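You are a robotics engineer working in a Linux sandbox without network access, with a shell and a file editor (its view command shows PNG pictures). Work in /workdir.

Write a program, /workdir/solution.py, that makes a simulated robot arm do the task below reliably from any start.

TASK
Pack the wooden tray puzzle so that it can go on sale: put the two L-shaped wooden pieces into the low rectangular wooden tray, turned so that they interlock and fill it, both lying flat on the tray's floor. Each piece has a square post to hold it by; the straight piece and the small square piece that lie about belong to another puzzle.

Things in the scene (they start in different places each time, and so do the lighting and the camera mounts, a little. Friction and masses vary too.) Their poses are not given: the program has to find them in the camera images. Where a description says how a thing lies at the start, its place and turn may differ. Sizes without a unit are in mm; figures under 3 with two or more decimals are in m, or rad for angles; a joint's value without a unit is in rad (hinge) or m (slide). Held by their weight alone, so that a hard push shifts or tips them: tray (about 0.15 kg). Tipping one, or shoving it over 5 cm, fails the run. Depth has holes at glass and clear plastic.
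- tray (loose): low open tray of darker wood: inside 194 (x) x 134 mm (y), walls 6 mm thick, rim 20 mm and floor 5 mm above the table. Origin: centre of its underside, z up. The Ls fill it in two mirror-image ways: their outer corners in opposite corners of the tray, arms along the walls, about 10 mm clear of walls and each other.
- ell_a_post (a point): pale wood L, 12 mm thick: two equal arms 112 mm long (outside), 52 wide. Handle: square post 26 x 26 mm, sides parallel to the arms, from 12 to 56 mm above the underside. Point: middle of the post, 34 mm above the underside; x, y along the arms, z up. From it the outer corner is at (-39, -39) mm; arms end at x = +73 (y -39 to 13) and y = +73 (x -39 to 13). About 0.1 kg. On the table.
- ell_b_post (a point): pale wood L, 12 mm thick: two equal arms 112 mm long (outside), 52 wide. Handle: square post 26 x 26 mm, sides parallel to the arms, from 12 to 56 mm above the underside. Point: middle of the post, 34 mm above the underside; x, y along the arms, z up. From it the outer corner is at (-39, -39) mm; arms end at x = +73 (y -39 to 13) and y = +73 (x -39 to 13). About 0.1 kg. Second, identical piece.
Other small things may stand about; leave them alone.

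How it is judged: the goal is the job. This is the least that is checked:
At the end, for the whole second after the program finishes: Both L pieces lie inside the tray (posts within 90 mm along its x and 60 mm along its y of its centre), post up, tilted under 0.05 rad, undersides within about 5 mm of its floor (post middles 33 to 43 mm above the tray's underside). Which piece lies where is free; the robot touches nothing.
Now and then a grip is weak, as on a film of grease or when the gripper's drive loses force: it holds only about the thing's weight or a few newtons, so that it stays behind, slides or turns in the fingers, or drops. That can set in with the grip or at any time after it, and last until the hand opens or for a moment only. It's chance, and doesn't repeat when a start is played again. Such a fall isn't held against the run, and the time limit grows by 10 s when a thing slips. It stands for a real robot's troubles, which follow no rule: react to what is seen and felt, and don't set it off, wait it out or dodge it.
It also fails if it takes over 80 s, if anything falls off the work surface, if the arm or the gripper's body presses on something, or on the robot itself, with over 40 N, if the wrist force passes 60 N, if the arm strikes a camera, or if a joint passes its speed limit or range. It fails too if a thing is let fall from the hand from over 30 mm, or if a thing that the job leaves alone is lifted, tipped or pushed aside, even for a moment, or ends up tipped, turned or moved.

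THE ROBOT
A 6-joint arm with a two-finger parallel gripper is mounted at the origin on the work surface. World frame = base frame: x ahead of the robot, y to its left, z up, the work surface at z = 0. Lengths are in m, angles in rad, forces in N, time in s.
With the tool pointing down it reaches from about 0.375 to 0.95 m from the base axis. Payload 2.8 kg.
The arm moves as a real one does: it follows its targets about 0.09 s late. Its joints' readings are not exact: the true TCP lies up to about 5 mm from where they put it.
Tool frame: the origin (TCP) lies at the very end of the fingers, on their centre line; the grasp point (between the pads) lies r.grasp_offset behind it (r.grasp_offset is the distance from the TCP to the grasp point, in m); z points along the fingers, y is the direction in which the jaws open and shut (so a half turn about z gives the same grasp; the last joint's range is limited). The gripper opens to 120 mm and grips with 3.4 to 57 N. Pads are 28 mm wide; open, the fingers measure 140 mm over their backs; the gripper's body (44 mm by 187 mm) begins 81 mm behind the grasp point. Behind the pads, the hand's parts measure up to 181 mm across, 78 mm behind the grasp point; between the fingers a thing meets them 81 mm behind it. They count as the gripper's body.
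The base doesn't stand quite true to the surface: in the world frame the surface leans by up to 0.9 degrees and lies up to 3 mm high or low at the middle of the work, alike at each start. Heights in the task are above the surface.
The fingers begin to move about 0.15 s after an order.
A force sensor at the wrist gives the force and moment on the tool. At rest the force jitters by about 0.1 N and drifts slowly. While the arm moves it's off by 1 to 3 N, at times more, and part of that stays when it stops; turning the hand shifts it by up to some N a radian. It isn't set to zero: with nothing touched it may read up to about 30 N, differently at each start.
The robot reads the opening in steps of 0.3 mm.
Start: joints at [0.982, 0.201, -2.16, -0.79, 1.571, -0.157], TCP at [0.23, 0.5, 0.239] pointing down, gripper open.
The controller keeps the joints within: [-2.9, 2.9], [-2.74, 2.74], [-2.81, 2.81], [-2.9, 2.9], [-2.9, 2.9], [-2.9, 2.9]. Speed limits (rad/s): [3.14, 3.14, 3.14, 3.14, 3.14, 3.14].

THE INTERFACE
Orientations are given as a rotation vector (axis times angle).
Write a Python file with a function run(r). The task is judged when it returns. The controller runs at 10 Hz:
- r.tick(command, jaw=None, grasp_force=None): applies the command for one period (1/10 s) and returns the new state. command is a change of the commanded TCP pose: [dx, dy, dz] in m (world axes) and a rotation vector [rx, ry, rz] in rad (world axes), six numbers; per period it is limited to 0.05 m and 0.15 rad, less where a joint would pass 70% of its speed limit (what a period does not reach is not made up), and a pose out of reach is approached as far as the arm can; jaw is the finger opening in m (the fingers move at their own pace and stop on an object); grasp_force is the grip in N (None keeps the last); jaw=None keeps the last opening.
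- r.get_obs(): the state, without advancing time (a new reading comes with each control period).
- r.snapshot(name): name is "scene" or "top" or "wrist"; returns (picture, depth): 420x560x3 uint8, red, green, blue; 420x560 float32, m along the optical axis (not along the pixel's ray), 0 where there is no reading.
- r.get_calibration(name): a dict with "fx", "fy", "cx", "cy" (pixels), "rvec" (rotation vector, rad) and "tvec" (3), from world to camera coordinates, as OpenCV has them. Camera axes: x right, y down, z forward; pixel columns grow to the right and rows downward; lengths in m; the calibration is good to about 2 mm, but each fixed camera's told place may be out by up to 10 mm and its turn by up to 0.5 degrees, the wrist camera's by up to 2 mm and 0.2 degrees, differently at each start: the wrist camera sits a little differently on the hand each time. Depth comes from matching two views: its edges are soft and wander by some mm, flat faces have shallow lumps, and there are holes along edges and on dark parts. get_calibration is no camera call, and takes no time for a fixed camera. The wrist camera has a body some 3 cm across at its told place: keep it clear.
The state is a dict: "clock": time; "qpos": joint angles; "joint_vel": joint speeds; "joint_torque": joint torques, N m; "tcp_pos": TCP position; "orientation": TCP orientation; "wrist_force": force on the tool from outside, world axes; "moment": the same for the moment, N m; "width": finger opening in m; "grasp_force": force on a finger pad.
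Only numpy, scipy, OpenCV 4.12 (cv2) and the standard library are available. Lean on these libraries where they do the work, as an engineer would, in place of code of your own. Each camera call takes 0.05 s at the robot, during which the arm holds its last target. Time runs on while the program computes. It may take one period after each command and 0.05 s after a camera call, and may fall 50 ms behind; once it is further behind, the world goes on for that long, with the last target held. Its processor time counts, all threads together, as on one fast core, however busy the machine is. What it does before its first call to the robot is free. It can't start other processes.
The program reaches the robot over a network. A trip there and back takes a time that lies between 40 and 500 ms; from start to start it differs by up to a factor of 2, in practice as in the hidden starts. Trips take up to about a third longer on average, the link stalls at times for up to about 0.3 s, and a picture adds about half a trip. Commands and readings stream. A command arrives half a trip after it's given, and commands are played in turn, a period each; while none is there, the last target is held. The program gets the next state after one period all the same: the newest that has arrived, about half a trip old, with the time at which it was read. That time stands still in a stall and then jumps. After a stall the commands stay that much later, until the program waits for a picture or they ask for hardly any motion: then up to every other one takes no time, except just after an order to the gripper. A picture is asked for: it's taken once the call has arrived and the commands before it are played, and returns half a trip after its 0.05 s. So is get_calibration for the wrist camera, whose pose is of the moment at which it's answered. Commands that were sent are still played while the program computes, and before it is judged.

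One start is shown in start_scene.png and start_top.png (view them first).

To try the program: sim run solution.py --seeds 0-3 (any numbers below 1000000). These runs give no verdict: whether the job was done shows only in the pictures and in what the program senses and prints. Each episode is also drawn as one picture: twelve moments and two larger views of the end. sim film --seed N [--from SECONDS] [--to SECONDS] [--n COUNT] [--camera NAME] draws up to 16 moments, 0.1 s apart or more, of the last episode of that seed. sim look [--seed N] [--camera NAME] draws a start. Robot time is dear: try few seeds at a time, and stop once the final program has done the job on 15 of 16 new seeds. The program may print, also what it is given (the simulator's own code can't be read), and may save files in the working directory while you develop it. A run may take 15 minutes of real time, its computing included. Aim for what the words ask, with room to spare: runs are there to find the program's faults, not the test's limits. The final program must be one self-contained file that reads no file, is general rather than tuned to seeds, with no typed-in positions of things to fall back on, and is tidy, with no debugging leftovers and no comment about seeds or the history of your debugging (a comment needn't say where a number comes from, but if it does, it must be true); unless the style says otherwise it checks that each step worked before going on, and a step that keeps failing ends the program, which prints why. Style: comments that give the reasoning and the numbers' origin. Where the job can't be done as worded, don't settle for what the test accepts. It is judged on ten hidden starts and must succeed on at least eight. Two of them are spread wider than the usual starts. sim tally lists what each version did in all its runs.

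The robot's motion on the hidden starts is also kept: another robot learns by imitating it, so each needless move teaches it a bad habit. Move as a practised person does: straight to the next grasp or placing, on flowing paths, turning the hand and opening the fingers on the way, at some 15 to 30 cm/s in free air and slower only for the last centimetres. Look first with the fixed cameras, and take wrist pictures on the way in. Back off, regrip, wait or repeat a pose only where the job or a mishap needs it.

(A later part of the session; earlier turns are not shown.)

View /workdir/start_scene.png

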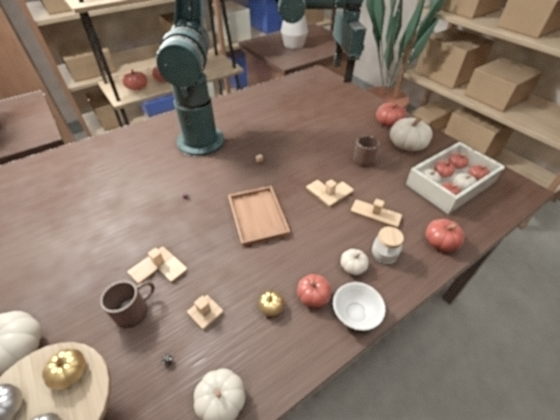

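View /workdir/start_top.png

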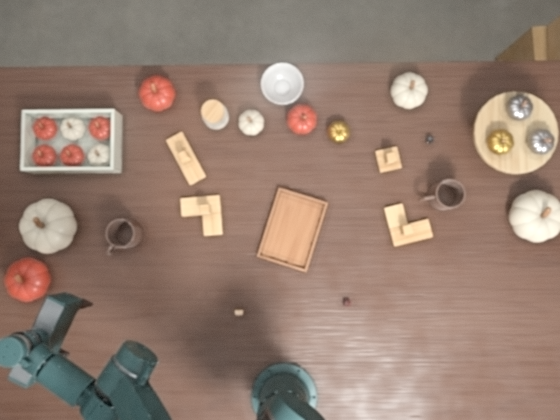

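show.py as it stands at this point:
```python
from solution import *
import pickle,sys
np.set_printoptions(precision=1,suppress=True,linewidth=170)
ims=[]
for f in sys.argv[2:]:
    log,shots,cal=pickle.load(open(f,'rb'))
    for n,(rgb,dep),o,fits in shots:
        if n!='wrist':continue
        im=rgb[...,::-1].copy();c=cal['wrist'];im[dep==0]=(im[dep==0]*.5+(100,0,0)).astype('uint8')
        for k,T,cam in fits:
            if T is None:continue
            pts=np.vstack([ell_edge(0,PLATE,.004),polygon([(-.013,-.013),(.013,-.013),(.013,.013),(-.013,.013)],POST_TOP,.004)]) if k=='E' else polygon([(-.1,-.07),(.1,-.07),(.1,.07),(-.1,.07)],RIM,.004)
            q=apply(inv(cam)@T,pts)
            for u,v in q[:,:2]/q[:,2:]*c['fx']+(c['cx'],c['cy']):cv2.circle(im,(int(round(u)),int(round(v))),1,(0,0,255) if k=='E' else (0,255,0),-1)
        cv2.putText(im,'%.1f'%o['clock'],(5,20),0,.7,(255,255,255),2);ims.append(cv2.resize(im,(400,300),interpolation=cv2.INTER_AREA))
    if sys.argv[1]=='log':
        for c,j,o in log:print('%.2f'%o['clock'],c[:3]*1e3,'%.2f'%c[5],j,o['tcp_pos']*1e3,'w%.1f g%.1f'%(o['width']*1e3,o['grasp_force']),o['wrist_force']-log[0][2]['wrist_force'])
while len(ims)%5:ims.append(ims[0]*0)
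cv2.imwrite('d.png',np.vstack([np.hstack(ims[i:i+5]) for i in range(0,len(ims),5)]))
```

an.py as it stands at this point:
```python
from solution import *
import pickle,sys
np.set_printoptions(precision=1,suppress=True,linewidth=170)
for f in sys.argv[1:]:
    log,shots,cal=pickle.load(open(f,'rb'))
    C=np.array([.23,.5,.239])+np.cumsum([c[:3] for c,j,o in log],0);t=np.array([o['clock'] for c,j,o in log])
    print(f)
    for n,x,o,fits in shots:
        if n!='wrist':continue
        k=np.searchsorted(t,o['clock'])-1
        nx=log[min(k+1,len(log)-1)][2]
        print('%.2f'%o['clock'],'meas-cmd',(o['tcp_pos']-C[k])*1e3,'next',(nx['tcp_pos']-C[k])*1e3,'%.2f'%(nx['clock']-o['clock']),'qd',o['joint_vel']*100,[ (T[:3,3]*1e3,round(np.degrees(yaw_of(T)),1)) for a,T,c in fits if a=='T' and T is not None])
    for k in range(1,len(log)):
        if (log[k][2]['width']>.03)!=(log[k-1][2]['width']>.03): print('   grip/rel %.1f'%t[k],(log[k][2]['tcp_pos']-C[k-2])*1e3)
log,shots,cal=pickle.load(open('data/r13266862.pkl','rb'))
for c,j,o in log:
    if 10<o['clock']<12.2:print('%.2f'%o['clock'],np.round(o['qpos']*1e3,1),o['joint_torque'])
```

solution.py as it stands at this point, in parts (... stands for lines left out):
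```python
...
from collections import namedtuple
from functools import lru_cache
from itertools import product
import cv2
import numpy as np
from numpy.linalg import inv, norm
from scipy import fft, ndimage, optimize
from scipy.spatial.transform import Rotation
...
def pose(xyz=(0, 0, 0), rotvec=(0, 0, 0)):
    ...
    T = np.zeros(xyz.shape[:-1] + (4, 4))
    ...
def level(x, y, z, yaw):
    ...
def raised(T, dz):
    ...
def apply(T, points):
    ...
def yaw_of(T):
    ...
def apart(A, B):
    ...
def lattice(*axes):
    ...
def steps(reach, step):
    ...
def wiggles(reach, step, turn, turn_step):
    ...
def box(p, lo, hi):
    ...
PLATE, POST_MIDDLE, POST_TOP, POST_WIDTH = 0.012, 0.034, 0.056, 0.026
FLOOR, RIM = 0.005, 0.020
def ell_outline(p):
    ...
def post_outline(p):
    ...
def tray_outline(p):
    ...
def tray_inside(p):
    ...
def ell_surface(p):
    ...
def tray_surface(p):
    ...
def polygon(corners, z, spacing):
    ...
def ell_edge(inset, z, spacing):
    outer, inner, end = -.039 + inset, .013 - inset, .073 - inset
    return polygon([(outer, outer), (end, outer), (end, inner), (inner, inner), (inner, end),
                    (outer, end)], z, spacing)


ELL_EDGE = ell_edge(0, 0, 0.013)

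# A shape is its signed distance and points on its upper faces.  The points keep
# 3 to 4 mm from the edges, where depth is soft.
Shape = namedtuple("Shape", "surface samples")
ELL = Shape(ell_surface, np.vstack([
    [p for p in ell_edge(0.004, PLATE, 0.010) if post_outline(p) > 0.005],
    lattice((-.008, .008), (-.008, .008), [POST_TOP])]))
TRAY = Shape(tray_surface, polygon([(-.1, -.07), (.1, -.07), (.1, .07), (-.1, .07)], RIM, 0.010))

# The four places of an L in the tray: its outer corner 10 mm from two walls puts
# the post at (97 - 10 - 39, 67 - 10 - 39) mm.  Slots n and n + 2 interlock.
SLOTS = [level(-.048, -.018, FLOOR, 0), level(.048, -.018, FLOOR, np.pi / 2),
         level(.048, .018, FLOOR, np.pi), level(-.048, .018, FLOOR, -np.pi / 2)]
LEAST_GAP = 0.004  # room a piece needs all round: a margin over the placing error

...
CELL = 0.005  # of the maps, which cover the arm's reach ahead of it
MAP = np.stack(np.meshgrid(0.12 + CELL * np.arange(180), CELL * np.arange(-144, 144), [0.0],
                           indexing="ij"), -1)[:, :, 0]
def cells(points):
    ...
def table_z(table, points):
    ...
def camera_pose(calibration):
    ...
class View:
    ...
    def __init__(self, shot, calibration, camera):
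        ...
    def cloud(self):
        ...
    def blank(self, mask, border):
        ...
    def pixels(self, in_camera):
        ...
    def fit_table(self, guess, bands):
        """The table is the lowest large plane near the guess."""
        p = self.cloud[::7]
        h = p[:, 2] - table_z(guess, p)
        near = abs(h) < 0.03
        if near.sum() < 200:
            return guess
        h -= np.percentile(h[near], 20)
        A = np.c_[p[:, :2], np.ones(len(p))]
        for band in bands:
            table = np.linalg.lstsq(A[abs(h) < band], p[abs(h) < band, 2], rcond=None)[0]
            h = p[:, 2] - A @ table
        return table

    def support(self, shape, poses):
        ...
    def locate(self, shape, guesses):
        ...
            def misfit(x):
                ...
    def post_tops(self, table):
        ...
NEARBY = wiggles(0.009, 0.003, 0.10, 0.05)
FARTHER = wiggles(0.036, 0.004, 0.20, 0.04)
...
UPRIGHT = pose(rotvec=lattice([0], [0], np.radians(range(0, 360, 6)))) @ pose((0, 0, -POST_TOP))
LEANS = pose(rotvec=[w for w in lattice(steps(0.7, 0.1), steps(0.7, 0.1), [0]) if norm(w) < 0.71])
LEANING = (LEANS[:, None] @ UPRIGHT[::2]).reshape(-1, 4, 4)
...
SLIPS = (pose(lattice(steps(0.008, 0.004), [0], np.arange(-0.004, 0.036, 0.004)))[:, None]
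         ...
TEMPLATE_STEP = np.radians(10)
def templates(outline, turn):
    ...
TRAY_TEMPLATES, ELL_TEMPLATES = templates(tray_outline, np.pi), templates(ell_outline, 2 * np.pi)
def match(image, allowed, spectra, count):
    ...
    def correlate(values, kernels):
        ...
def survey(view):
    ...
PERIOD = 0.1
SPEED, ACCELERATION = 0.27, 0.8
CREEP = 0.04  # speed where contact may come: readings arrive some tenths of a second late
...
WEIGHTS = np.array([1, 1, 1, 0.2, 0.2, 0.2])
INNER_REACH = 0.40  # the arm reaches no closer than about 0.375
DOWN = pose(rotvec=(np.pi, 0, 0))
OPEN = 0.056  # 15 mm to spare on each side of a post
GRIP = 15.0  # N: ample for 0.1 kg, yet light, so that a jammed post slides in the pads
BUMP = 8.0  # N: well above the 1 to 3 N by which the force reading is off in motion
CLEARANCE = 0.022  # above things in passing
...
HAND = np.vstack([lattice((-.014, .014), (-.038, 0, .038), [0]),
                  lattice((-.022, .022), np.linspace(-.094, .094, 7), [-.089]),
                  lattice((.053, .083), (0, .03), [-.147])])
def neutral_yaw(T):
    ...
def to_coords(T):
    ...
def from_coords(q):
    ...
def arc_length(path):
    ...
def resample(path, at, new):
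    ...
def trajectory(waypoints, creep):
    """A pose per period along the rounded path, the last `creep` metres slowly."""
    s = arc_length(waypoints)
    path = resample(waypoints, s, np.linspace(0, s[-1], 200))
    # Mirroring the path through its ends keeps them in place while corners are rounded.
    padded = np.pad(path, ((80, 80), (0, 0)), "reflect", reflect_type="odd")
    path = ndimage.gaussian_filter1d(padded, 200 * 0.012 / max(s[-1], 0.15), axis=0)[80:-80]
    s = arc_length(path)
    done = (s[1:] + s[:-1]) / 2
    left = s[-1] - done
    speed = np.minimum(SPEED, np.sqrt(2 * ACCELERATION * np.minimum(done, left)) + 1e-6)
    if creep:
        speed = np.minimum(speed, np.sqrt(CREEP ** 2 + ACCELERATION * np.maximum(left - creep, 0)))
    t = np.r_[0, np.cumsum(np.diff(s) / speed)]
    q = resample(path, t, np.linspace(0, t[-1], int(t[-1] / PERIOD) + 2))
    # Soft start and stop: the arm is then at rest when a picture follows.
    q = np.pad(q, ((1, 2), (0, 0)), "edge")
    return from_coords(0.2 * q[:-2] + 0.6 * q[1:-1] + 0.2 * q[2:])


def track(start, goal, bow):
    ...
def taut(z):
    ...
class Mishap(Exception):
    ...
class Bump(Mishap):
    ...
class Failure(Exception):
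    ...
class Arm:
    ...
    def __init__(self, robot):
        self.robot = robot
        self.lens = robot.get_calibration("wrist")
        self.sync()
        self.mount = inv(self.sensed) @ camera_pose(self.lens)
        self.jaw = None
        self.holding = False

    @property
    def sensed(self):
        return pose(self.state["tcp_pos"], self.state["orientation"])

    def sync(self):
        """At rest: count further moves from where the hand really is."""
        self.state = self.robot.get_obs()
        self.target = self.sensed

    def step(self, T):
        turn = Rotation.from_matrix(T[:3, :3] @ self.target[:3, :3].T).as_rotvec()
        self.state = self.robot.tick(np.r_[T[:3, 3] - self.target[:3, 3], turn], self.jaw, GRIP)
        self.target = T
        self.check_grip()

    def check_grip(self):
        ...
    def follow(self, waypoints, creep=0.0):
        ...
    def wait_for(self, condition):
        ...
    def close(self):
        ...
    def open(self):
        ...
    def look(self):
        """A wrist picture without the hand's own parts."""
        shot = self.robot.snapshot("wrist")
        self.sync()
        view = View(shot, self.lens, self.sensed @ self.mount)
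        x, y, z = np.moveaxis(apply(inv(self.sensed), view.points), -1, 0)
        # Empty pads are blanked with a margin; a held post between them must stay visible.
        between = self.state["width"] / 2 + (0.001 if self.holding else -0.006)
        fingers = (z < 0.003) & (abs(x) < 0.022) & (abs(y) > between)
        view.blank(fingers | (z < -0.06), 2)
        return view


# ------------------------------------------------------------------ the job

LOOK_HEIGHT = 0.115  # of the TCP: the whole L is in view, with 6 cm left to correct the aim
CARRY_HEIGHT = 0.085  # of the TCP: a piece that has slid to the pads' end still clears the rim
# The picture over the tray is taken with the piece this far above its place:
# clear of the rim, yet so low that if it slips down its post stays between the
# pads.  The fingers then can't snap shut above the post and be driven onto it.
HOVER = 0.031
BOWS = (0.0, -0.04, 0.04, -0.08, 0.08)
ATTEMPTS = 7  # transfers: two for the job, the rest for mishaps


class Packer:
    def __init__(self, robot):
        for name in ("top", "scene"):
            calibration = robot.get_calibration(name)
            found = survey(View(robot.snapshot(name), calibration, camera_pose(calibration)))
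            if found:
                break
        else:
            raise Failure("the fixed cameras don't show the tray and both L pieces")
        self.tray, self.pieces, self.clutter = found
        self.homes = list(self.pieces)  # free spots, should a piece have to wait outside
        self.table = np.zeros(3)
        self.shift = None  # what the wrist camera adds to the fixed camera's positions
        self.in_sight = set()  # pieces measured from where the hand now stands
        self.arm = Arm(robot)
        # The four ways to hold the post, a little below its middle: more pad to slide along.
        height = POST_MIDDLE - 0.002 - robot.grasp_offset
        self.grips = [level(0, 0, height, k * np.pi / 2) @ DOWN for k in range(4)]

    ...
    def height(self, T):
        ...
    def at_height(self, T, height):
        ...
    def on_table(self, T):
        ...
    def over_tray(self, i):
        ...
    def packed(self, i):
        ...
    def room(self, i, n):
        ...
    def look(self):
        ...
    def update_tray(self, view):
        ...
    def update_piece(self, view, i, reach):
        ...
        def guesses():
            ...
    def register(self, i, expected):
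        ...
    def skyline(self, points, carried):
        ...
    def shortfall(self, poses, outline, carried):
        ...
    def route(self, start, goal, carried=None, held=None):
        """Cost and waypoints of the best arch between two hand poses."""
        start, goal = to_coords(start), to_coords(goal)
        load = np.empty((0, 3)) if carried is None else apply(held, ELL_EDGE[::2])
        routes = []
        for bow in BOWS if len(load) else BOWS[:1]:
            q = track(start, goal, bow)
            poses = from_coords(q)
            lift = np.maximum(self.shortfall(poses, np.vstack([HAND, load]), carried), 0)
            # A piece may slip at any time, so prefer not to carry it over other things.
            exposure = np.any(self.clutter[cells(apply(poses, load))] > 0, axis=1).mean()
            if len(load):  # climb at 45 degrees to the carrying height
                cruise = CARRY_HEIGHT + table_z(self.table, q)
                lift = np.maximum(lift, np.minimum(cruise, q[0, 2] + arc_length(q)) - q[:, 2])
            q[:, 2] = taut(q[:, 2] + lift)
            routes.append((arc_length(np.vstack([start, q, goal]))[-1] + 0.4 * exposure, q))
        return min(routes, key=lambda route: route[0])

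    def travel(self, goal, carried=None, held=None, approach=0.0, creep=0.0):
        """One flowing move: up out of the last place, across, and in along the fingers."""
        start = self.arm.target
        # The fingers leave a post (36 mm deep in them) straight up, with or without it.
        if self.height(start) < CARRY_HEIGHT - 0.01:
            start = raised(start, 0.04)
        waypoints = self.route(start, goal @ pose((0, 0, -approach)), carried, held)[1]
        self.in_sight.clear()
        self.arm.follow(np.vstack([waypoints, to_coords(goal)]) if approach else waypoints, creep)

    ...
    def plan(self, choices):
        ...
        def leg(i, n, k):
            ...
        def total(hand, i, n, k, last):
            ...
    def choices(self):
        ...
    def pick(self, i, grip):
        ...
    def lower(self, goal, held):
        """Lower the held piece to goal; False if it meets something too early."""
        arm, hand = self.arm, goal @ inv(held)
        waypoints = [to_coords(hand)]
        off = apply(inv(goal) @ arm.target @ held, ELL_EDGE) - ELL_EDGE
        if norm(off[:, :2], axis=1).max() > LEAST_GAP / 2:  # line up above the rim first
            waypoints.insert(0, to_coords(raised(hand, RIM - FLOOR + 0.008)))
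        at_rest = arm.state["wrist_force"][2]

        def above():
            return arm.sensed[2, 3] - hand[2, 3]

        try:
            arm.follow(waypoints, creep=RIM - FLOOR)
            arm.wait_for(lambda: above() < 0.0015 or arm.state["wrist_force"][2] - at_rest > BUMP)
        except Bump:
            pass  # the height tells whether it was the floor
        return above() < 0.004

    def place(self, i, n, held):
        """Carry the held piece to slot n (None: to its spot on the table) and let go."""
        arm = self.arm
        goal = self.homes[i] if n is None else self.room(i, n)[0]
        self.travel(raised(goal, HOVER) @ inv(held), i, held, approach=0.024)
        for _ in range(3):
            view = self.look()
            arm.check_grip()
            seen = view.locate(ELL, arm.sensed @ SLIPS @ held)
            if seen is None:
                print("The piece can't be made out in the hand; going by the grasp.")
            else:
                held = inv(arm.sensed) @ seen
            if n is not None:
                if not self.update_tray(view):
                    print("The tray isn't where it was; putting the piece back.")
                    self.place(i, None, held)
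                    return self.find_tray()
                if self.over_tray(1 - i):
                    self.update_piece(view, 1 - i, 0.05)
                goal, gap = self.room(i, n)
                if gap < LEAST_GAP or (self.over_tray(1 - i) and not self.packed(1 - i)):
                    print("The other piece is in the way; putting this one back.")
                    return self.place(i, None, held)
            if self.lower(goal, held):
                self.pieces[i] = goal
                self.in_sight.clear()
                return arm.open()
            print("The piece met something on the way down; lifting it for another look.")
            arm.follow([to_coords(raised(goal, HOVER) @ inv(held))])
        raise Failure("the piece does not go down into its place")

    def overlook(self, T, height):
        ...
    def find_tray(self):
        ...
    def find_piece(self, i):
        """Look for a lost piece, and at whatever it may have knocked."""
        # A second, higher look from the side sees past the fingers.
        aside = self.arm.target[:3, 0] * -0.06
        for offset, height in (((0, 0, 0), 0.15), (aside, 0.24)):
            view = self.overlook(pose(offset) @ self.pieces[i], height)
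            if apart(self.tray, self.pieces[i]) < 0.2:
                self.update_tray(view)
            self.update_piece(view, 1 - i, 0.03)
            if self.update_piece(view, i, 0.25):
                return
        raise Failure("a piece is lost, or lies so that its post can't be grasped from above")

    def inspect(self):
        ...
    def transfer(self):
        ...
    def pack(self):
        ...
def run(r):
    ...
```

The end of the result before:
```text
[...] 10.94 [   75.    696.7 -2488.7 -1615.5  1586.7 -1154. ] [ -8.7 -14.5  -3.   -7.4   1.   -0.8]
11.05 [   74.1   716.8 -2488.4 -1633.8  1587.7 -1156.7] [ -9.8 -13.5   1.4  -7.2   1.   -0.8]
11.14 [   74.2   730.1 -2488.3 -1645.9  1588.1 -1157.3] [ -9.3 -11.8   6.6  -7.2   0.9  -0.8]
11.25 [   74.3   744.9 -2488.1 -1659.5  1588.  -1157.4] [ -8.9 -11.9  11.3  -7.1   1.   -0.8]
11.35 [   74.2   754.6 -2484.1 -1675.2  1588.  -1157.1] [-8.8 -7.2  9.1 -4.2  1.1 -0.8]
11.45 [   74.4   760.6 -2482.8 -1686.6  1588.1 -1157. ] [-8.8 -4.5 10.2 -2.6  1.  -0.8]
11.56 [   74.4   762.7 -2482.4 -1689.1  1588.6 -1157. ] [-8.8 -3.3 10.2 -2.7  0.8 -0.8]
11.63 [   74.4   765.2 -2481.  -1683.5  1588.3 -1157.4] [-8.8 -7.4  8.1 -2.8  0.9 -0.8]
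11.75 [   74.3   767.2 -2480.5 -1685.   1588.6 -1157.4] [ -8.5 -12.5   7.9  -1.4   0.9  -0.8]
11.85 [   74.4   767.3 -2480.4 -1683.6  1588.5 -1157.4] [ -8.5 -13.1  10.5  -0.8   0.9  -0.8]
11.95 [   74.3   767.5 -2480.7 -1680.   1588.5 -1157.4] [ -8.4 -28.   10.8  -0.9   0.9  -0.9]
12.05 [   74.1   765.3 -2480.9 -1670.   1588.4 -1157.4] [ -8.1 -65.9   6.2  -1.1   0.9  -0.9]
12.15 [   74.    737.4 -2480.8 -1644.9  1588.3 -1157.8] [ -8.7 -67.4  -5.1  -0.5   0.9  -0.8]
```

```bash
cd /workdir; python3 - <<'E'
s=open('solution.py').read()
def rep(a,b):
    global s
    assert s.count(a)==1,a
    s=s.replace(a,b)
rep('''        self.sync()
        self.mount = inv(self.sensed) @ camera_pose(self.lens)
''','''        self.state = robot.get_obs()
        self.mount = inv(self.sensed) @ camera_pose(self.lens)
        self.target = self.sensed
        self.anchored = False
''')
rep('''    def sync(self):
        """At rest: count further moves from where the hand really is."""
        self.state = self.robot.get_obs()
        self.target = self.sensed

''','')
rep('''        shot = self.robot.snapshot("wrist")
        self.sync()
''','''        self.step(self.target)  # the arm follows about one period late
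        shot = self.robot.snapshot("wrist")
        self.state = self.robot.get_obs()
        # Commands are relative, and the start's reading is 4 mm off the controller's
        # target, so the two are tied together at the first stop.  Later, small
        # differences are friction that the arm still works off by itself.
        if not self.anchored or norm(self.sensed[:3, 3] - self.target[:3, 3]) > 0.005:
            self.target, self.anchored = self.sensed, True
''')
rep('''    # Soft start and stop: the arm is then at rest when a picture follows.
''','''    # A short moving average softens the start and the stop.
''')
rep('''        # The four ways to hold the post, a little below its middle: more pad to slide along.
        height = POST_MIDDLE - 0.002 - robot.grasp_offset
''','''        height = POST_MIDDLE - robot.grasp_offset
''')
rep("HOVER = 0.031","HOVER = 0.029")
rep("(36 mm deep in them)","(34 mm deep in them)")
rep('''        arm, hand = self.arm, goal @ inv(held)
        waypoints = [to_coords(hand)]
        off = apply(inv(goal) @ arm.target @ held, ELL_EDGE) - ELL_EDGE
        if norm(off[:, :2], axis=1).max() > LEAST_GAP / 2:  # line up above the rim first
            waypoints.insert(0, to_coords(raised(hand, RIM - FLOOR + 0.008)))
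''','''        # The arm is stiff (about 10 N per mm), so aim only just to touch the floor.
        arm, hand = self.arm, raised(goal, 0.0005) @ inv(held)
        # Line up above the rim, but don't lift a piece that has slid lower and still fits.
        off = apply(inv(goal) @ arm.target @ held, ELL_EDGE) - ELL_EDGE
        line_up = RIM - FLOOR + 0.007
        if norm(off[:, :2], axis=1).max() < 0.007:
            line_up = min(line_up, 0.75 * off[:, 2].mean())
        waypoints = [to_coords(raised(hand, line_up)), to_coords(hand)]
''')
rep("above() < 0.0015 or","above() < 0.002 or")
rep('''        self.travel(raised(goal, HOVER) @ inv(held), i, held, approach=0.024)
''','''        # The other piece's post is only 10 mm beyond this one's inner corner: stand off.
        stand_off = -0.003 * self.over_tray(1 - i)
        self.travel(goal @ pose((stand_off, stand_off, HOVER)) @ inv(held), i, held, approach=0.024)
''')
rep("(0, 0, 0), 0.15), (aside","(0, 0, 0), 0.14), (aside")
open('solution.py','w').write(s)
E
cat > fault_drop.py <<'E'

# drop the n-th carried piece when the hand is within D of the tray's centre
_S={'n':0,'was':False,'done':False,'left':0}
_pi=Packer.__init__
def _init(s,r): _pi(s,r); _S['p']=s
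Packer.__init__=_init
def FAULT(R,c,jaw,f):
    p=_S.get('p')
    if p is None: return c,jaw,f
    h=p.arm.holding
    if h and not _S['was']: _S['n']+=1
    _S['was']=h
    if h and not _S['done'] and _S['n']==NTH and apart(p.arm.target,p.tray)<D and p.height(p.arm.target)>.07:
        _S['done']=True;_S['left']=2;print('   INJECT drop')
    if _S['left']: _S['left']-=1; return c,.034,f
    return c,jaw,f
E
(cat solution.py harness.py; echo "NTH,D=1,.15"; cat fault_drop.py) > dev.py; sim run dev.py --seeds 3-4
(cat solution.py harness.py; echo "NTH,D=2,.13"; cat fault_drop.py) > dev.py; sim run dev.py --seeds 5-6
```

```text
seed 3: ran (23.87 s, 0.37 s of it while the program computed)
  peaks (forces smoothed over 0.04 s; joint_speed as a share of its limit): {'wrist_N': 3.0, 'joint_speed': 0.35}
  printed:
     0.5 plan 1 0 90 shift None
       INJECT drop
    Mishap: the piece slipped out of the fingers.
       8.0 no fit E 245
       8.0 no fit E 245
     8.1 plan 1 0 90 shift [-0.6 13.6  0. ]
       inhand [ 0.1 -0.5  1.4] [ 0.   0.1 -0.2] | corr [-0.  -0.3 27.6] [0.1 0.2 0.1] | dF 0.0 True
     13.1 plan 0 2 180 shift [-0.6 13.6  0. ]
       19.6 no fit E 245
       inhand [-0.6  0.5  0.4] [ 0.  -0.1  0.1] | corr [-1.5 -4.4 28.7] [ 0.2  0.1 -0. ] | dF -0.0 True
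    Both pieces lie flat and interlocked in the tray.
       final [-0.2 -0.4 -0.3] [ 0.1  0.3 -0.3]
       final [ 1.8 -0.2 -0.6] [-0.2 -0.2  0.3]
       /workdir/data/r13377954.pkl
seed 4: ran (23.24 s, 0.38 s of it while the program computed)
  peaks (forces smoothed over 0.04 s; joint_speed as a share of its limit): {'wrist_N': 22.3, 'joint_speed': 0.43}
  printed:
     0.4 plan 0 2 90 shift None
       INJECT drop
    Mishap: the piece slipped out of the fingers.
       7.1 no fit E 245
       7.1 no fit E 245
     7.2 plan 0 2 90 shift [7.9 2.5 0. ]
       inhand [ 0.3 -0.2 -0.8] [ 0.1  0.1 -0.2] | corr [-1.4  1.5 29.5] [0.1 0.2 0.3] | dF 0.1 True
     11.8 plan 1 0 90 shift [7.9 2.5 0. ]
       inhand [ 0.6  0.1 -0.7] [-0.1  0.1 -0.6] | corr [-3.8 -4.7 29.3] [ 0.2 -0.3  0.5] | dF 21.4 True
    Both pieces lie flat and interlocked in the tray.
       final [ 1.4 -0.3 -0. ] [ 0.1  0.1 -0.3]
       final [-1.6  0.1  0. ] [-0.  -0.1 -0.1]
       /workdir/data/r13378768.pkl
seed 3 drawn, picture: /workdir/pics/film_8_3.png
seed 4 drawn, picture: /workdir/pics/film_8_4.png
2 run
seed 5: ran (24.01 s, 0.33 s of it while the program computed)
  peaks (forces smoothed over 0.04 s; joint_speed as a share of its limit): {'wrist_N': 3.65, 'joint_speed': 0.43}
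  printed:
     0.5 plan 0 0 90 shift None
       inhand [0.4 0.2 0.2] [-0.2  0.1 -0.2] | corr [-7.5 -4.  29.5] [ 0.  -0.2 -0.5] | dF -0.1 True
     10.2 plan 1 2 -90 shift [8.6 1.4 0. ]
       INJECT drop
    Mishap: the piece slipped out of the fingers.
       17.2 no fit E 245
     17.2 plan 1 2 -90 shift [8.6 1.4 0. ]
       inhand [0.8 0.1 0.4] [-0.  -0.  -0.2] | corr [-3.4 -3.7 29.1] [-0.5  0.3  0.2] | dF 0.6 True
       22.6 no fit T 245
       22.6 no fit T 3971
    Both pieces lie flat and interlocked in the tray.
       final [ 1.3  0.9 -0.9] [ 0.5 -0.3  0.1]
       final [-1.   0.4 -0.1] [-0.5  0.4 -0. ]
       /workdir/data/r13391235.pkl
seed 6: ran (25.05 s, 0.3 s of it while the program computed)
  peaks (forces smoothed over 0.04 s; joint_speed as a share of its limit): {'wrist_N': 3.05, 'joint_speed': 0.41}
  printed:
     0.5 plan 0 0 -90 shift None
       inhand [-0.2  0.4  0.1] [-0.   0.2 -0.5] | corr [ 4.  -5.1 30.5] [-0.2 -0.1  1.1] | dF -0.6 True
     9.8 plan 1 2 180 shift [6.4 4.3 0. ]
       INJECT drop
    Mishap: the piece slipped out of the fingers.
       17.3 no fit E 245
     17.3 plan 1 2 180 shift [6.4 4.3 0. ]
       20.9 no fit E 245
       inhand [-2.   1.1  1. ] [-0.1 -0.1  0.2] | corr [-1.7 -0.6 29.4] [ 0.3 -0.1 -0.1] | dF 1.5 True
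    Both pieces lie flat and interlocked in the tray.
       final [-1.8 -1.2 -0.7] [ 0.  -0.1  0.6]
       final [ 0.9 -1.2 -0.4] [0.1 0.2 0.2]
       /workdir/data/r13391576.pkl
seed 5 drawn, picture: /workdir/pics/film_10_5.png
seed 6 drawn, picture: /workdir/pics/film_10_6.png
2 run
```

```bash
cd /workdir; python3 show.py x data/r13377954.pkl data/r13378768.pkl data/r13391235.pkl data/r13391576.pkl; cp d.png e.png; python3 show.py log data/r13378768.pkl | tail -42 | head -32; python3 an.py data/r13378768.pkl | head -14
```

View /workdir/e.png

```text
17.17 [-4.8 12.3  1.3] -0.11 0.0 [ 612.4 -109.1   90.7] w26.0 g15.0 [-0.3  2.3 -0.9]
17.25 [-4.  12.6  1.3] -0.11 0.0 [607.4 -99.2  91.8] w26.0 g15.0 [ 0.9 -0.1 -1. ]
17.37 [-3.1 12.8  1.3] -0.11 0.0 [601.2 -85.1  93.5] w26.0 g15.0 [-0.1  1.1  0.2]
17.47 [-2.3 13.1  1.3] -0.11 0.0 [596.8 -72.7  94.9] w26.0 g15.0 [ 1.5 -0.3 -2.5]
17.57 [-1.5 13.3  1.3] -0.11 0.0 [593.3 -59.9  96.2] w26.0 g15.0 [ 0.3  2.7 -0.2]
17.63 [-0.7 13.5  1.3] -0.11 0.0 [591.4 -51.3  97.1] w26.0 g15.0 [ 0.3 -0.6 -1.7]
17.74 [-0.  13.6  1.3] -0.11 0.0 [589.1 -37.1  98.5] w26.0 g15.0 [ 2.6  1.6 -0.6]
17.86 [ 0.6 13.8  1.2] -0.11 0.0 [587.7 -21.5 100.1] w26.0 g15.0 [ 1.   1.2 -1.2]
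17.95 [ 1.1 13.9  0.9] -0.11 0.0 [587.4  -9.  101.4] w26.0 g15.0 [ 2.3  2.4 -1.3]
18.07 [ 1.4 13.9  0.3] -0.11 0.0 [588.1   6.9 103.4] w26.0 g15.0 [ 1.9  1.5 -0.7]
18.16 [ 1.7 13.7 -2.4] -0.11 0.0 [588.1  19.8 104.1] w26.0 g15.0 [ 2.7  2.2 -0.9]
18.27 [  1.5  11.3 -10. ] -0.09 0.0 [587.3  35.1 104. ] w26.0 g15.0 [ 0.5  0.7 -3.6]
18.36 [  0.9   5.8 -15.5] -0.04 0.0 [589.4  47.8 105.8] w26.0 g15.0 [ 1.  -0.6 -3.6]
18.46 [  0.3   1.5 -12.8] -0.01 0.0 [591.9  60.8 102.8] w26.0 g15.0 [0.5 2.1 1.1]
18.55 [ 0.1  0.2 -6.3] -0.00 0.0 [592.2  69.9  91.4] w26.0 g15.0 [ 0.2  1.7 -0.4]
18.66 [ 0.   0.  -1.2] -0.00 0.0 [591.9  74.7  74.5] w26.0 g15.0 [ 0.2  2.7 -1.8]
18.77 [0. 0. 0.] 0.00 0.0 [591.8  75.5  62.4] w26.0 g15.0 [ 1.1  1.6 -2. ]
19.18 [-0.4 -0.3 -0.6] -0.00 0.0 [593.3  75.5  56.1] w26.0 g15.0 [ 1.6  1.5 -1.4]
19.29 [-1.7 -1.1 -3.2] -0.00 0.0 [593.2  75.3  55.8] w26.0 g15.0 [ 1.8  1.  -1.4]
19.38 [-2.  -1.3 -5.7] -0.00 0.0 [593.9  75.3  55.6] w26.0 g15.0 [ 1.2  1.4 -0.9]
19.49 [-0.6 -0.4 -5. ] -0.00 0.0 [595.2  75.2  54. ] w26.0 g15.0 [ 2.1  1.1 -0.8]
19.58 [-0.  -0.  -3.9] -0.00 0.0 [592.4  75.3  48.5] w26.0 g15.0 [ 1.   1.2 -0.5]
19.69 [-0.  -0.  -3.7] -0.00 0.0 [589.1  74.   41.1] w26.0 g15.0 [ 1.3  0.7 -1.4]
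19.79 [ 0.   0.  -3.6] 0.00 0.0 [588.8  73.3  37.1] w26.0 g15.0 [ 0.8  1.5 -1.3]
19.88 [ 0.   0.  -2.5] 0.00 0.0 [588.1  72.9  33.3] w26.0 g15.0 [ 2.   0.8 -1. ]
19.99 [ 0.   0.  -0.6] 0.00 0.0 [588.4  72.7  30.4] w26.0 g15.0 [2.8 1.5 5.6]
20.09 [0. 0. 0.] 0.00 0.0 [589.8  72.7  30.1] w26.0 g15.1 [-3.5  1.3 20.2]
20.18 [0. 0. 0.] 0.00 0.056 [590.2  72.6  30. ] w26.0 g15.1 [-4.4  1.6 22.3]
20.29 [0. 0. 0.] 0.00 0.056 [590.2  72.6  30. ] w26.0 g15.1 [-4.   1.6 21.3]
20.39 [0. 0. 0.] 0.00 0.056 [589.   72.5  28.3] w29.3 g0.0 [3.9 1.3 0.2]
20.48 [0. 0. 0.] 0.00 0.056 [587.7  72.6  26.4] w48.8 g0.0 [1.9 0.8 0.9]
20.58 [0.  0.  0.8] 0.00 0.056 [587.   72.5  25.8] w55.1 g0.0 [ 1.3  0.6 -1. ]
data/r13378768.pkl
2.25 meas-cmd [0.5 0.1 0.3] next [ 0.3 -0.   0.1] 0.10 qd [-0.4  0.2 -0.4 -0.1 -0.3 -0.1] []
7.12 meas-cmd [-0.2 -1.3 -1.4] next [ 0.  -0.6 -0.8] 0.24 qd [ 1.2  0.   0.4  0.9 -0.5  0.5] [(array([538.5,  72.8,  -1.3]), np.float64(163.6))]
10.41 meas-cmd [-0.7  0.8  0.1] next [-0.8  0.3 -0.2] 0.10 qd [-1.2  0.8 -0.1 -1.1 -0.7 -0.4] [(array([539.3,  71.2,  -1. ]), np.float64(163.4))]
14.13 meas-cmd [-0.6 -0.1 -0.7] next [-0.2 -0.1 -0.6] 0.13 qd [-0.1  0.2  0.7  0.7  0.4  0.2] []
19.02 meas-cmd [ 0.6 -0.2  1. ] next [ 0.3 -0.3  0.2] 0.16 qd [ 0.5  1.2 -0.1 -1.2  0.2  0. ] [(array([537.9,  69.1,  -0.9]), np.float64(163.5))]
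21.82 meas-cmd [-0.6 -1.3 -1.8] next [-0.  -3.5 -3.5] -0.24 qd [ 1.3 -0.2  0.6  0.  -0.7  0.1] [(array([537.3,  70.4,  -0.8]), np.float64(163.7))]
   grip/rel 3.8 [ 0.4 -1.  -0.4]
   grip/rel 5.4 [-13.8  44.    0.6]
   grip/rel 5.7 [-9.7 31.1 13. ]
   grip/rel 6.3 [  0.8  -1.3 -26.6]
   grip/rel 8.9 [ 0.9 -0.5 -0. ]
   grip/rel 11.8 [ 0.6 -0.7 -0.1]
   grip/rel 15.7 [ 0.1 -1.5 -0.2]
```

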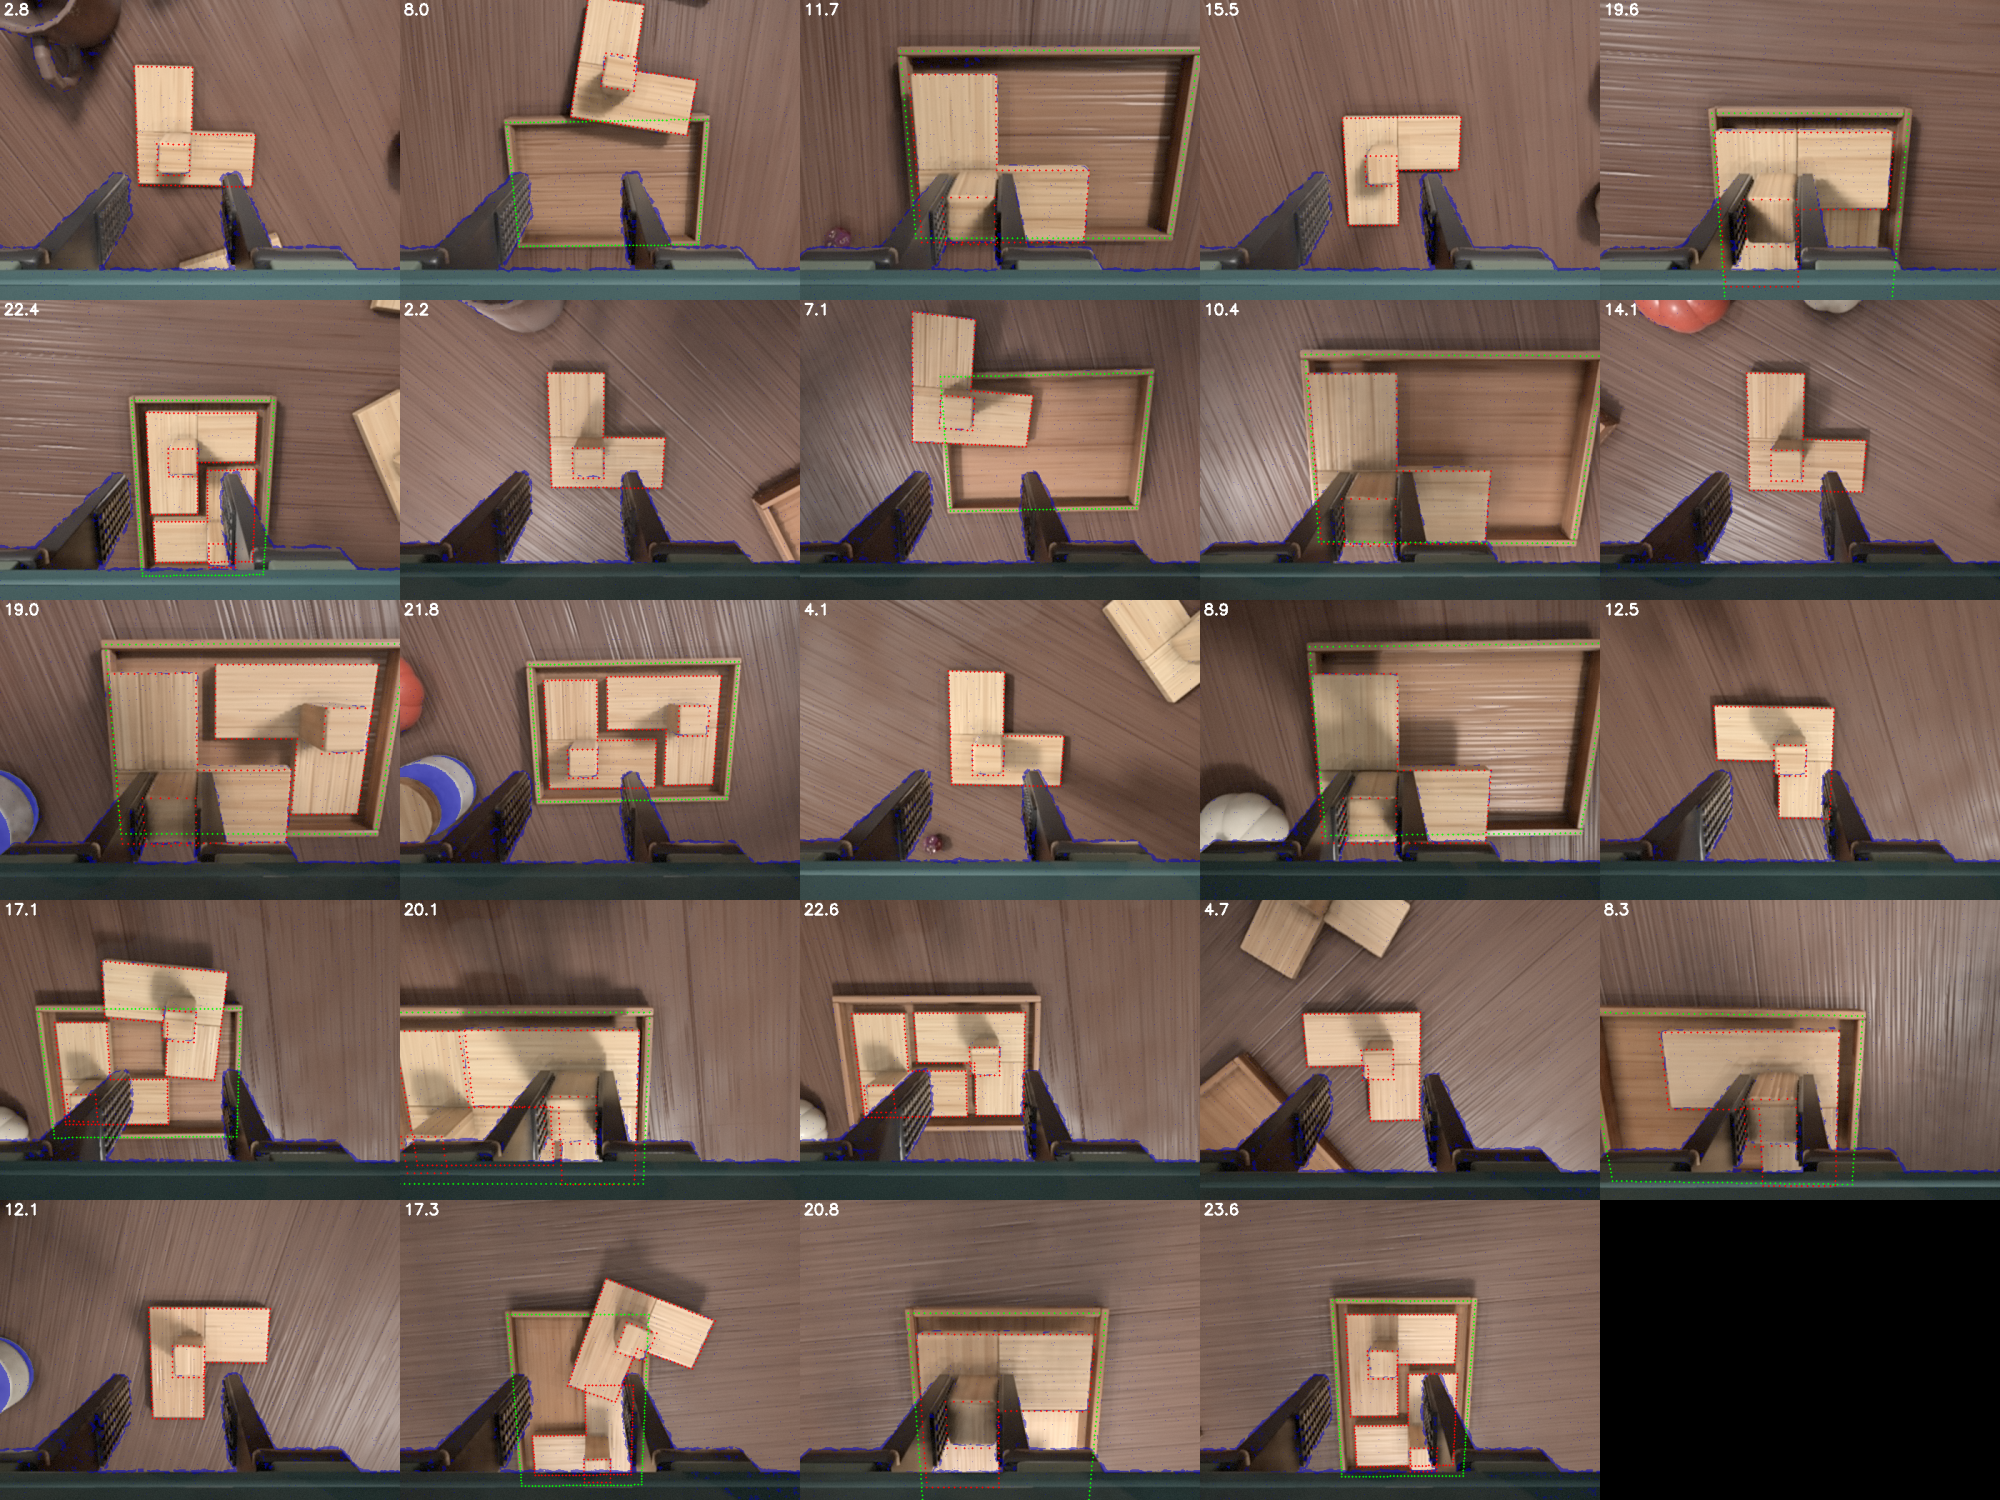

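```bash
cd /workdir; cat > an2.py <<'E'
from solution import *
import pickle,sys
np.set_printoptions(precision=1,suppress=True,linewidth=170)
def mk(x,o,cam,cal):
    v=View(x,cal['wrist'],cam);S=pose(o['tcp_pos'],o['orientation'])
    X,y,z=np.moveaxis(apply(inv(S),v.points),-1,0)
    v.blank((z<.003)&(abs(X)<.022)&(abs(y)>o['width']/2+(.001 if o['width']<.03 else -.006))|(z<-.06),2);return v
if __name__=='__main__':
  for f in sys.argv[1:]:
    log,shots,cal=pickle.load(open(f,'rb'));print(f);tab=np.zeros(3);last=None
    for n,x,o,fits in shots:
        if n!='wrist':continue
        v=mk(x,o,fits[0][2],cal);tab=v.fit_table(tab,(.003,.002,.0015))
        out=''
        for k,T,c in fits:
            if k=='T' and T is None:
                print('  FAIL',v.support(TRAY,last),v.locate(TRAY,last@NEARBY))
            if T is None:continue
            if k=='T':last=T
            out+=' %s h%.1f n%s s%.2f t%.2f |'%(k,1e3*(T[2,3]-table_z(tab,T[:3,3])),(T[:2,2]+tab[:2])*1e3,*v.support(TRAY if k=='T' else ELL,T))
        print('%.1f'%o['clock'],tab*1e3,out)
E
python3 an2.py data/r133*.pkl
```

```text
data/r13377954.pkl
2.8 [ 8.7 20.3 -4.5]  E h0.0 n[-0.9  1.2] s0.94 t0.00 |
8.0 [11.4 15.3 -4.1]  T h0.0 n[-0.3  0.7] s0.56 t0.01 | E h14.1 n[-11.5 182.4] s0.97 t0.00 |
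11.7 [14.7 15.2 -5.5]  E h33.3 n[4.5 0.1] s0.74 t0.00 | T h0.0 n[0.3 0.8] s0.72 t0.00 |
15.5 [ 9.4 18.5 -4.1]  E h-0.0 n[-3.   0.7] s0.96 t0.00 |
19.6 [14.6 17.7 -5.7]  E h35.5 n[-2.9  4. ] s0.61 t0.00 | T h0.4 n[ 3.6 -1.6] s0.46 t0.00 |
22.4 [12.8 17.5 -4.5]  T h0.5 n[4.1 0.6] s0.61 t0.01 | E h4.9 n[-0.5  1.2] s0.97 t0.00 | E h5.1 n[0.8 3.2] s0.64 t0.00 |
data/r13378768.pkl
2.2 [ 7.8 19.9 -9. ]  E h0.1 n[-1.1 -1.5] s0.95 t0.00 |
7.1 [10.3 17.2 -8.2]  T h0.0 n[ 0.2 -0.4] s0.78 t0.00 | E h20.9 n[ 148.7 -128.3] s0.99 t0.00 |
10.4 [12.6 16.7 -9. ]  E h34.4 n[ 5.2 -2.9] s0.67 t0.00 | T h0.0 n[1.1 0.3] s0.70 t0.00 |
14.1 [13.6 17.  -8. ]  E h0.2 n[1.7 0.8] s0.95 t0.00 |
19.0 [ 14.7  17.8 -10.2]  E h35.2 n[ 2.1 -0.3] s0.74 t0.00 | T h0.1 n[-1.3 -0.3] s0.60 t0.00 | E h5.1 n[ 0.2 -1.8] s0.93 t0.00 |
21.8 [13.3 16.8 -9.3]  T h0.1 n[-0.3 -0. ] s0.91 t0.00 | E h5.1 n[ 1.  -2.8] s0.99 t0.00 | E h5.2 n[ 0.9 -0.8] s0.93 t0.00 |
data/r13391235.pkl
4.1 [15.7 15.4 -6.3]  E h0.0 n[-0.4  0.6] s0.95 t0.00 |
8.9 [15.4 15.5 -6.8]  E h34.1 n[ 2.4 -0.8] s0.74 t0.00 | T h-0.0 n[-0.2  0.3] s0.54 t0.00 |
12.5 [14.8 13.1 -6. ]  E h-0.1 n[-1.2 -3.2] s0.86 t0.00 |
17.1 [13.5 15.7 -5.4]  T h0.1 n[ 0.1 -0.3] s0.46 t0.03 | E h5.0 n[ 0.5 -1.6] s0.69 t0.00 | E h20.6 n[ 30.4 207.2] s0.94 t0.00 |
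20.1 [14.6 16.  -6.7]  E h34.7 n[-1.5  1.3] s0.65 t0.00 | T h0.6 n[-4.8 -8.7] s0.39 t0.00 | E h5.1 n[ 2. -2.] s0.42 t0.00 |
  FAIL (np.float64(0.5447297841289311), np.float64(0.11764705882352941)) None
  FAIL (np.float64(0.5447297841289311), np.float64(0.11764705882352941)) None
22.6 [12.5 15.4 -5.3]  E h5.0 n[-0.  -0.8] s0.74 t0.00 | E h4.9 n[ 0.6 -2.4] s0.89 t0.00 |
data/r13391576.pkl
4.7 [14.7 16.3 -3.7]  E h-0.1 n[ 1.7 -1.5] s0.94 t0.00 |
8.3 [13.7 16.8 -4.8]  E h36.5 n[-5.1  2.1] s0.67 t0.00 | T h-0.0 n[ 0.2 -0.5] s0.46 t0.00 |
12.1 [15.5 14.6 -4.1]  E h-0.1 n[ 2.3 -0.4] s0.97 t0.00 |
17.3 [14.1 18.2 -3.2]  T h0.1 n[1.4 1.2] s0.30 t0.00 | E h5.0 n[2.8 1.8] s0.39 t0.00 | E h19.8 n[-0.6  3.1] s0.92 t0.00 |
20.8 [14.  18.2 -4.5]  E h34.6 n[3.  3.1] s0.58 t0.00 | T h0.1 n[ 1.1 -0.7] s0.45 t0.00 |
23.6 [12.7 17.8 -3.2]  T h0.4 n[3.3 0.3] s0.58 t0.03 | E h4.9 n[ 1.8 -0.3] s0.60 t0.00 | E h4.8 n[0.5 2.7] s0.97 t0.00 |
```

```bash
cd /workdir; python3 - <<'E'
s=open('solution.py').read()
def rep(a,b):
    global s
    assert s.count(a)==1,a
    s=s.replace(a,b)
rep('''# 3 to 4 mm from the edges, where depth is soft.
''','''# 3 to 4 mm from the edges, where depth is soft; the thin rim reads a few mm low.
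''')
rep('''TRAY = Shape(tray_surface, polygon([(-.1, -.07), (.1, -.07), (.1, .07), (-.1, .07)], RIM, 0.010))''',
'''TRAY = Shape(tray_surface,
             polygon([(-.1, -.07), (.1, -.07), (.1, .07), (-.1, .07)], RIM - 0.003, 0.010))''')
rep("np.percentile(h[near], 20)","np.percentile(h[near], 10)")
rep("        return above() < 0.004\n","""        # Play in the joints can bring the floor 4 mm early; the other piece comes 12 early.
        return above() < 0.007
""")
rep('''        load = np.empty((0, 3)) if carried is None else apply(held, ELL_EDGE[::2])
''','''        # A load gets 12 mm more clearance, to cover all the way it can slide in the pads.
        load = np.empty((0, 3)) if carried is None else apply(held, ELL_EDGE[::2] - (0, 0, 0.012))
''')
open('solution.py','w').write(s)
E
python3 an2.py data/r13391235.pkl data/r13391576.pkl | grep -E "T h|FAIL|\[\[" 
cat > fault_tilt.py <<'E'

_pk0=Packer.pick
def _pick(s,i,grip):
    sg=1 if i else -1
    _pk0(s,i,grip@pose((0,0,-.016))@pose(rotvec=(0,sg*.22,0))); return inv(grip)
Packer.pick=_pick
E
cat > fault_off.py <<'E'

_l0=Packer.lower;_n=[0]
def _low(s,goal,held):
    _n[0]+=1
    return _l0(s,goal@pose((.017,.009,0)) if _n[0]==1 else goal,held)
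Packer.lower=_low
E
cat > fault_hover.py <<'E'

_l0=Packer.lower;_n=[0,0]
def _low(s,goal,held):
    _n[0]+=1
    if _n[0] in (1,):_n[1]=2
    return _l0(s,goal,held)
Packer.lower=_low
def FAULT(R,c,jaw,f):
    if _n[1]: _n[1]-=1; return c,.034,f
    return c,jaw,f
E
cat solution.py harness.py fault_tilt.py > dev.py; sim run dev.py --seeds 7
cat solution.py harness.py fault_off.py > dev.py; sim run dev.py --seeds 4
cat solution.py harness.py fault_off.py > dev.py; sim run dev.py --seeds 3
cat solution.py harness.py fault_hover.py > dev.py; sim run dev.py --seeds 8
```

```text
8.9 [15.4 15.5 -6.8]  E h34.1 n[ 2.4 -0.8] s0.74 t0.00 | T h-0.0 n[-0.2  0.3] s0.42 t0.00 |
17.1 [13.5 15.7 -5.4]  T h0.1 n[ 0.1 -0.3] s0.45 t0.00 | E h5.0 n[ 0.5 -1.6] s0.69 t0.00 | E h20.6 n[ 30.4 207.2] s0.94 t0.00 |
20.1 [14.6 16.  -6.7]  E h34.7 n[-1.5  1.3] s0.65 t0.00 | T h0.6 n[-4.8 -8.7] s0.29 t0.00 | E h5.1 n[ 2. -2.] s0.42 t0.00 |
  FAIL (np.float64(0.5896859152897673), np.float64(0.0)) [[-1.  -0.1 -0.   0.6]
  FAIL (np.float64(0.5896859152897673), np.float64(0.0)) [[-1.  -0.1 -0.   0.6]
8.3 [13.7 16.8 -4.8]  E h36.5 n[-5.1  2.1] s0.67 t0.00 | T h-0.0 n[ 0.2 -0.5] s0.35 t0.00 |
17.3 [14.1 18.2 -3.2]  T h0.1 n[1.4 1.2] s0.24 t0.00 | E h5.0 n[2.8 1.8] s0.39 t0.00 | E h19.8 n[-0.6  3.1] s0.92 t0.00 |
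20.8 [14.  18.2 -4.5]  E h34.6 n[3.  3.1] s0.58 t0.00 | T h0.1 n[ 1.1 -0.7] s0.32 t0.00 |
23.6 [12.7 17.8 -3.2]  T h0.4 n[3.3 0.3] s0.55 t0.01 | E h4.9 n[ 1.8 -0.3] s0.60 t0.00 | E h4.8 n[0.5 2.7] s0.97 t0.00 |
seed 7: ran (18.93 s, 0.23 s of it while the program computed)
  peaks (forces smoothed over 0.04 s; joint_speed as a share of its limit): {'wrist_N': 3.61, 'joint_speed': 0.2}
  printed:
     0.4 plan 0 2 -90 shift None
       inhand [ 1.3 -0.5 16.1] [-0.   8.2 -0.4] | corr [-3.3  3.   9.7] [-8.2  0.5  0.5] | dF -3.2 True
     8.8 plan 1 0 90 shift [-0.3  8.6  0. ]
       inhand [-1.9 -1.1 16. ] [  0.1 -11.1   0.3] | corr [-4.2 -9.1 13.5] [-11.    0.1  -0.2] | dF -2.9 True
    Both pieces lie flat and interlocked in the tray.
       final [ 0.5 -0.8 -0.1] [-0.2  0.1 -0.3]
       final [-0.6  0.2 -0.2] [ 0.  -0.1  0.3]
       /workdir/data/r13468149.pkl
seed 7 drawn, picture: /workdir/pics/film_11_7.png
1 run
seed 4: ran (37.76 s, 0.36 s of it while the program computed)
  peaks (forces smoothed over 0.04 s; joint_speed as a share of its limit): {'wrist_N': 25.71, 'joint_speed': 0.43}
  printed:
     0.4 plan 0 2 90 shift None
       inhand [ 1.1 -0.4 -1. ] [ 0.1  0.  -0.1] | corr [-2.5  2.4 27.7] [ 0.1  0.4 -1. ] | dF 0.6 True
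     7.7 plan 1 0 90 shift [7.9 2.5 0. ]
       15.0 no fit T 245
    The other piece is in the way; putting this one back.
       inhand [ 1.  -0.2 -0.8] [-0.1  0.1 -0.4] | corr [-3.3 -3.  29. ] [ 0.  -0.  -0.3] | dF 9.4 True
     19.6 plan 0 2 90 shift [7.9 2.5 0. ]
       inhand [ 0.3 -0.1 -0.6] [ 0.1  0.1 -0.2] | corr [-1.1 -2.9 29.1] [ 0.1 -0.   0.3] | dF -0.0 True
     26.2 plan 1 0 90 shift [7.9 2.5 0. ]
       33.4 no fit T 245
       inhand [ 0.8  0.1 -0.8] [-0.   0.1 -0.5] | corr [-3.9 -4.9 29.8] [ 0.2 -0.2  0.4] | dF 24.8 True
    Both pieces lie flat and interlocked in the tray.
       final [ 0.4  0.2 -0. ] [ 0.1  0.1 -0.3]
       final [-1.3 -0.4  0. ] [-0.1 -0.1 -0.2]
       /workdir/data/r13486270.pkl
seed 4 drawn, picture: /workdir/pics/film_12_4.png
1 run
seed 3: ran (22.17 s, 0.28 s of it while the program computed)
  peaks (forces smoothed over 0.04 s; joint_speed as a share of its limit): {'wrist_N': 25.02, 'joint_speed': 0.32}
  printed:
     0.5 plan 1 0 90 shift None
       inhand [0.1 0.1 0.8] [-0.   0.  -0.2] | corr [-2.7  8.3 27. ] [ 0.4  0.2 -0.7] | dF 0.0 True
     9.0 plan 0 2 180 shift [-0.6 13.6  0. ]
       15.5 no fit E 245
       inhand [-0.3  0.6  0.2] [-0.  -0.1 -0.2] | corr [-2.  -2.6 28.7] [ 0.3 -0.1  0.3] | dF 11.8 False
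    The piece met something on the way down; lifting it for another look.
       17.2 no fit E 245
       inhand [-2.5  0.1 -1.9] [-1.8 -7.   0.4] | corr [ 5.  -0.6 31.1] [ 1.6 -6.9 -0.4] | dF 16.2 False
    The piece met something on the way down; lifting it for another look.
       19.1 no fit E 245
       inhand [-4.4 -0.  -4.1] [ -1.9 -14.7   0.5] | corr [ 4.6 -0.6 31.1] [ 0.1 -7.8 -0.2] | dF 8.0 False
    The piece met something on the way down; lifting it for another look.
    Stopped: the piece does not go down into its place.
       final [-237.1  155.1   -6. ] [ -0.3   0.1 -14.5]
       final [-1.   0.4  0. ] [-0.1  0.1  0. ]
       /workdir/data/r13498117.pkl
seed 3 drawn, picture: /workdir/pics/film_13_3.png
1 run
seed 8: ran (20.6 s, 0.24 s of it while the program computed)
  peaks (forces smoothed over 0.04 s; joint_speed as a share of its limit): {'wrist_N': 29.45, 'joint_speed': 0.41}
  printed:
     0.4 plan 0 1 0 shift None
       inhand [ 1.8 -0.7 -1.5] [0.  0.2 0.1] | corr [ 1.3  1.2 27.2] [ 0.5 -0.3 -1.1] | dF 24.1 False
    The piece met something on the way down; lifting it for another look.
       inhand [ 3.8 -1.3 10.6] [ 0.7  0.6 -0. ] | corr [ 1.  -0.5 17.5] [ 0.6 -0.3 -0. ] | dF 2.8 True
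     9.7 plan 1 3 180 shift [-0.7  5.9  0. ]
       inhand [0.1 0.2 1.8] [-0.1  1.9  0.3] | corr [-3.9 -2.5 27.7] [ 0.1  1.9 -0.1] | dF 3.4 True
    Both pieces lie flat and interlocked in the tray.
       final [ 1.   1.2 -0.1] [-0.   0.1 -0.3]
       final [ 0.2 -1.8 -0.2] [ 0.2  0.1 -0.4]
       /workdir/data/r13510435.pkl
seed 8 drawn, picture: /workdir/pics/film_14_8.png
1 run
```

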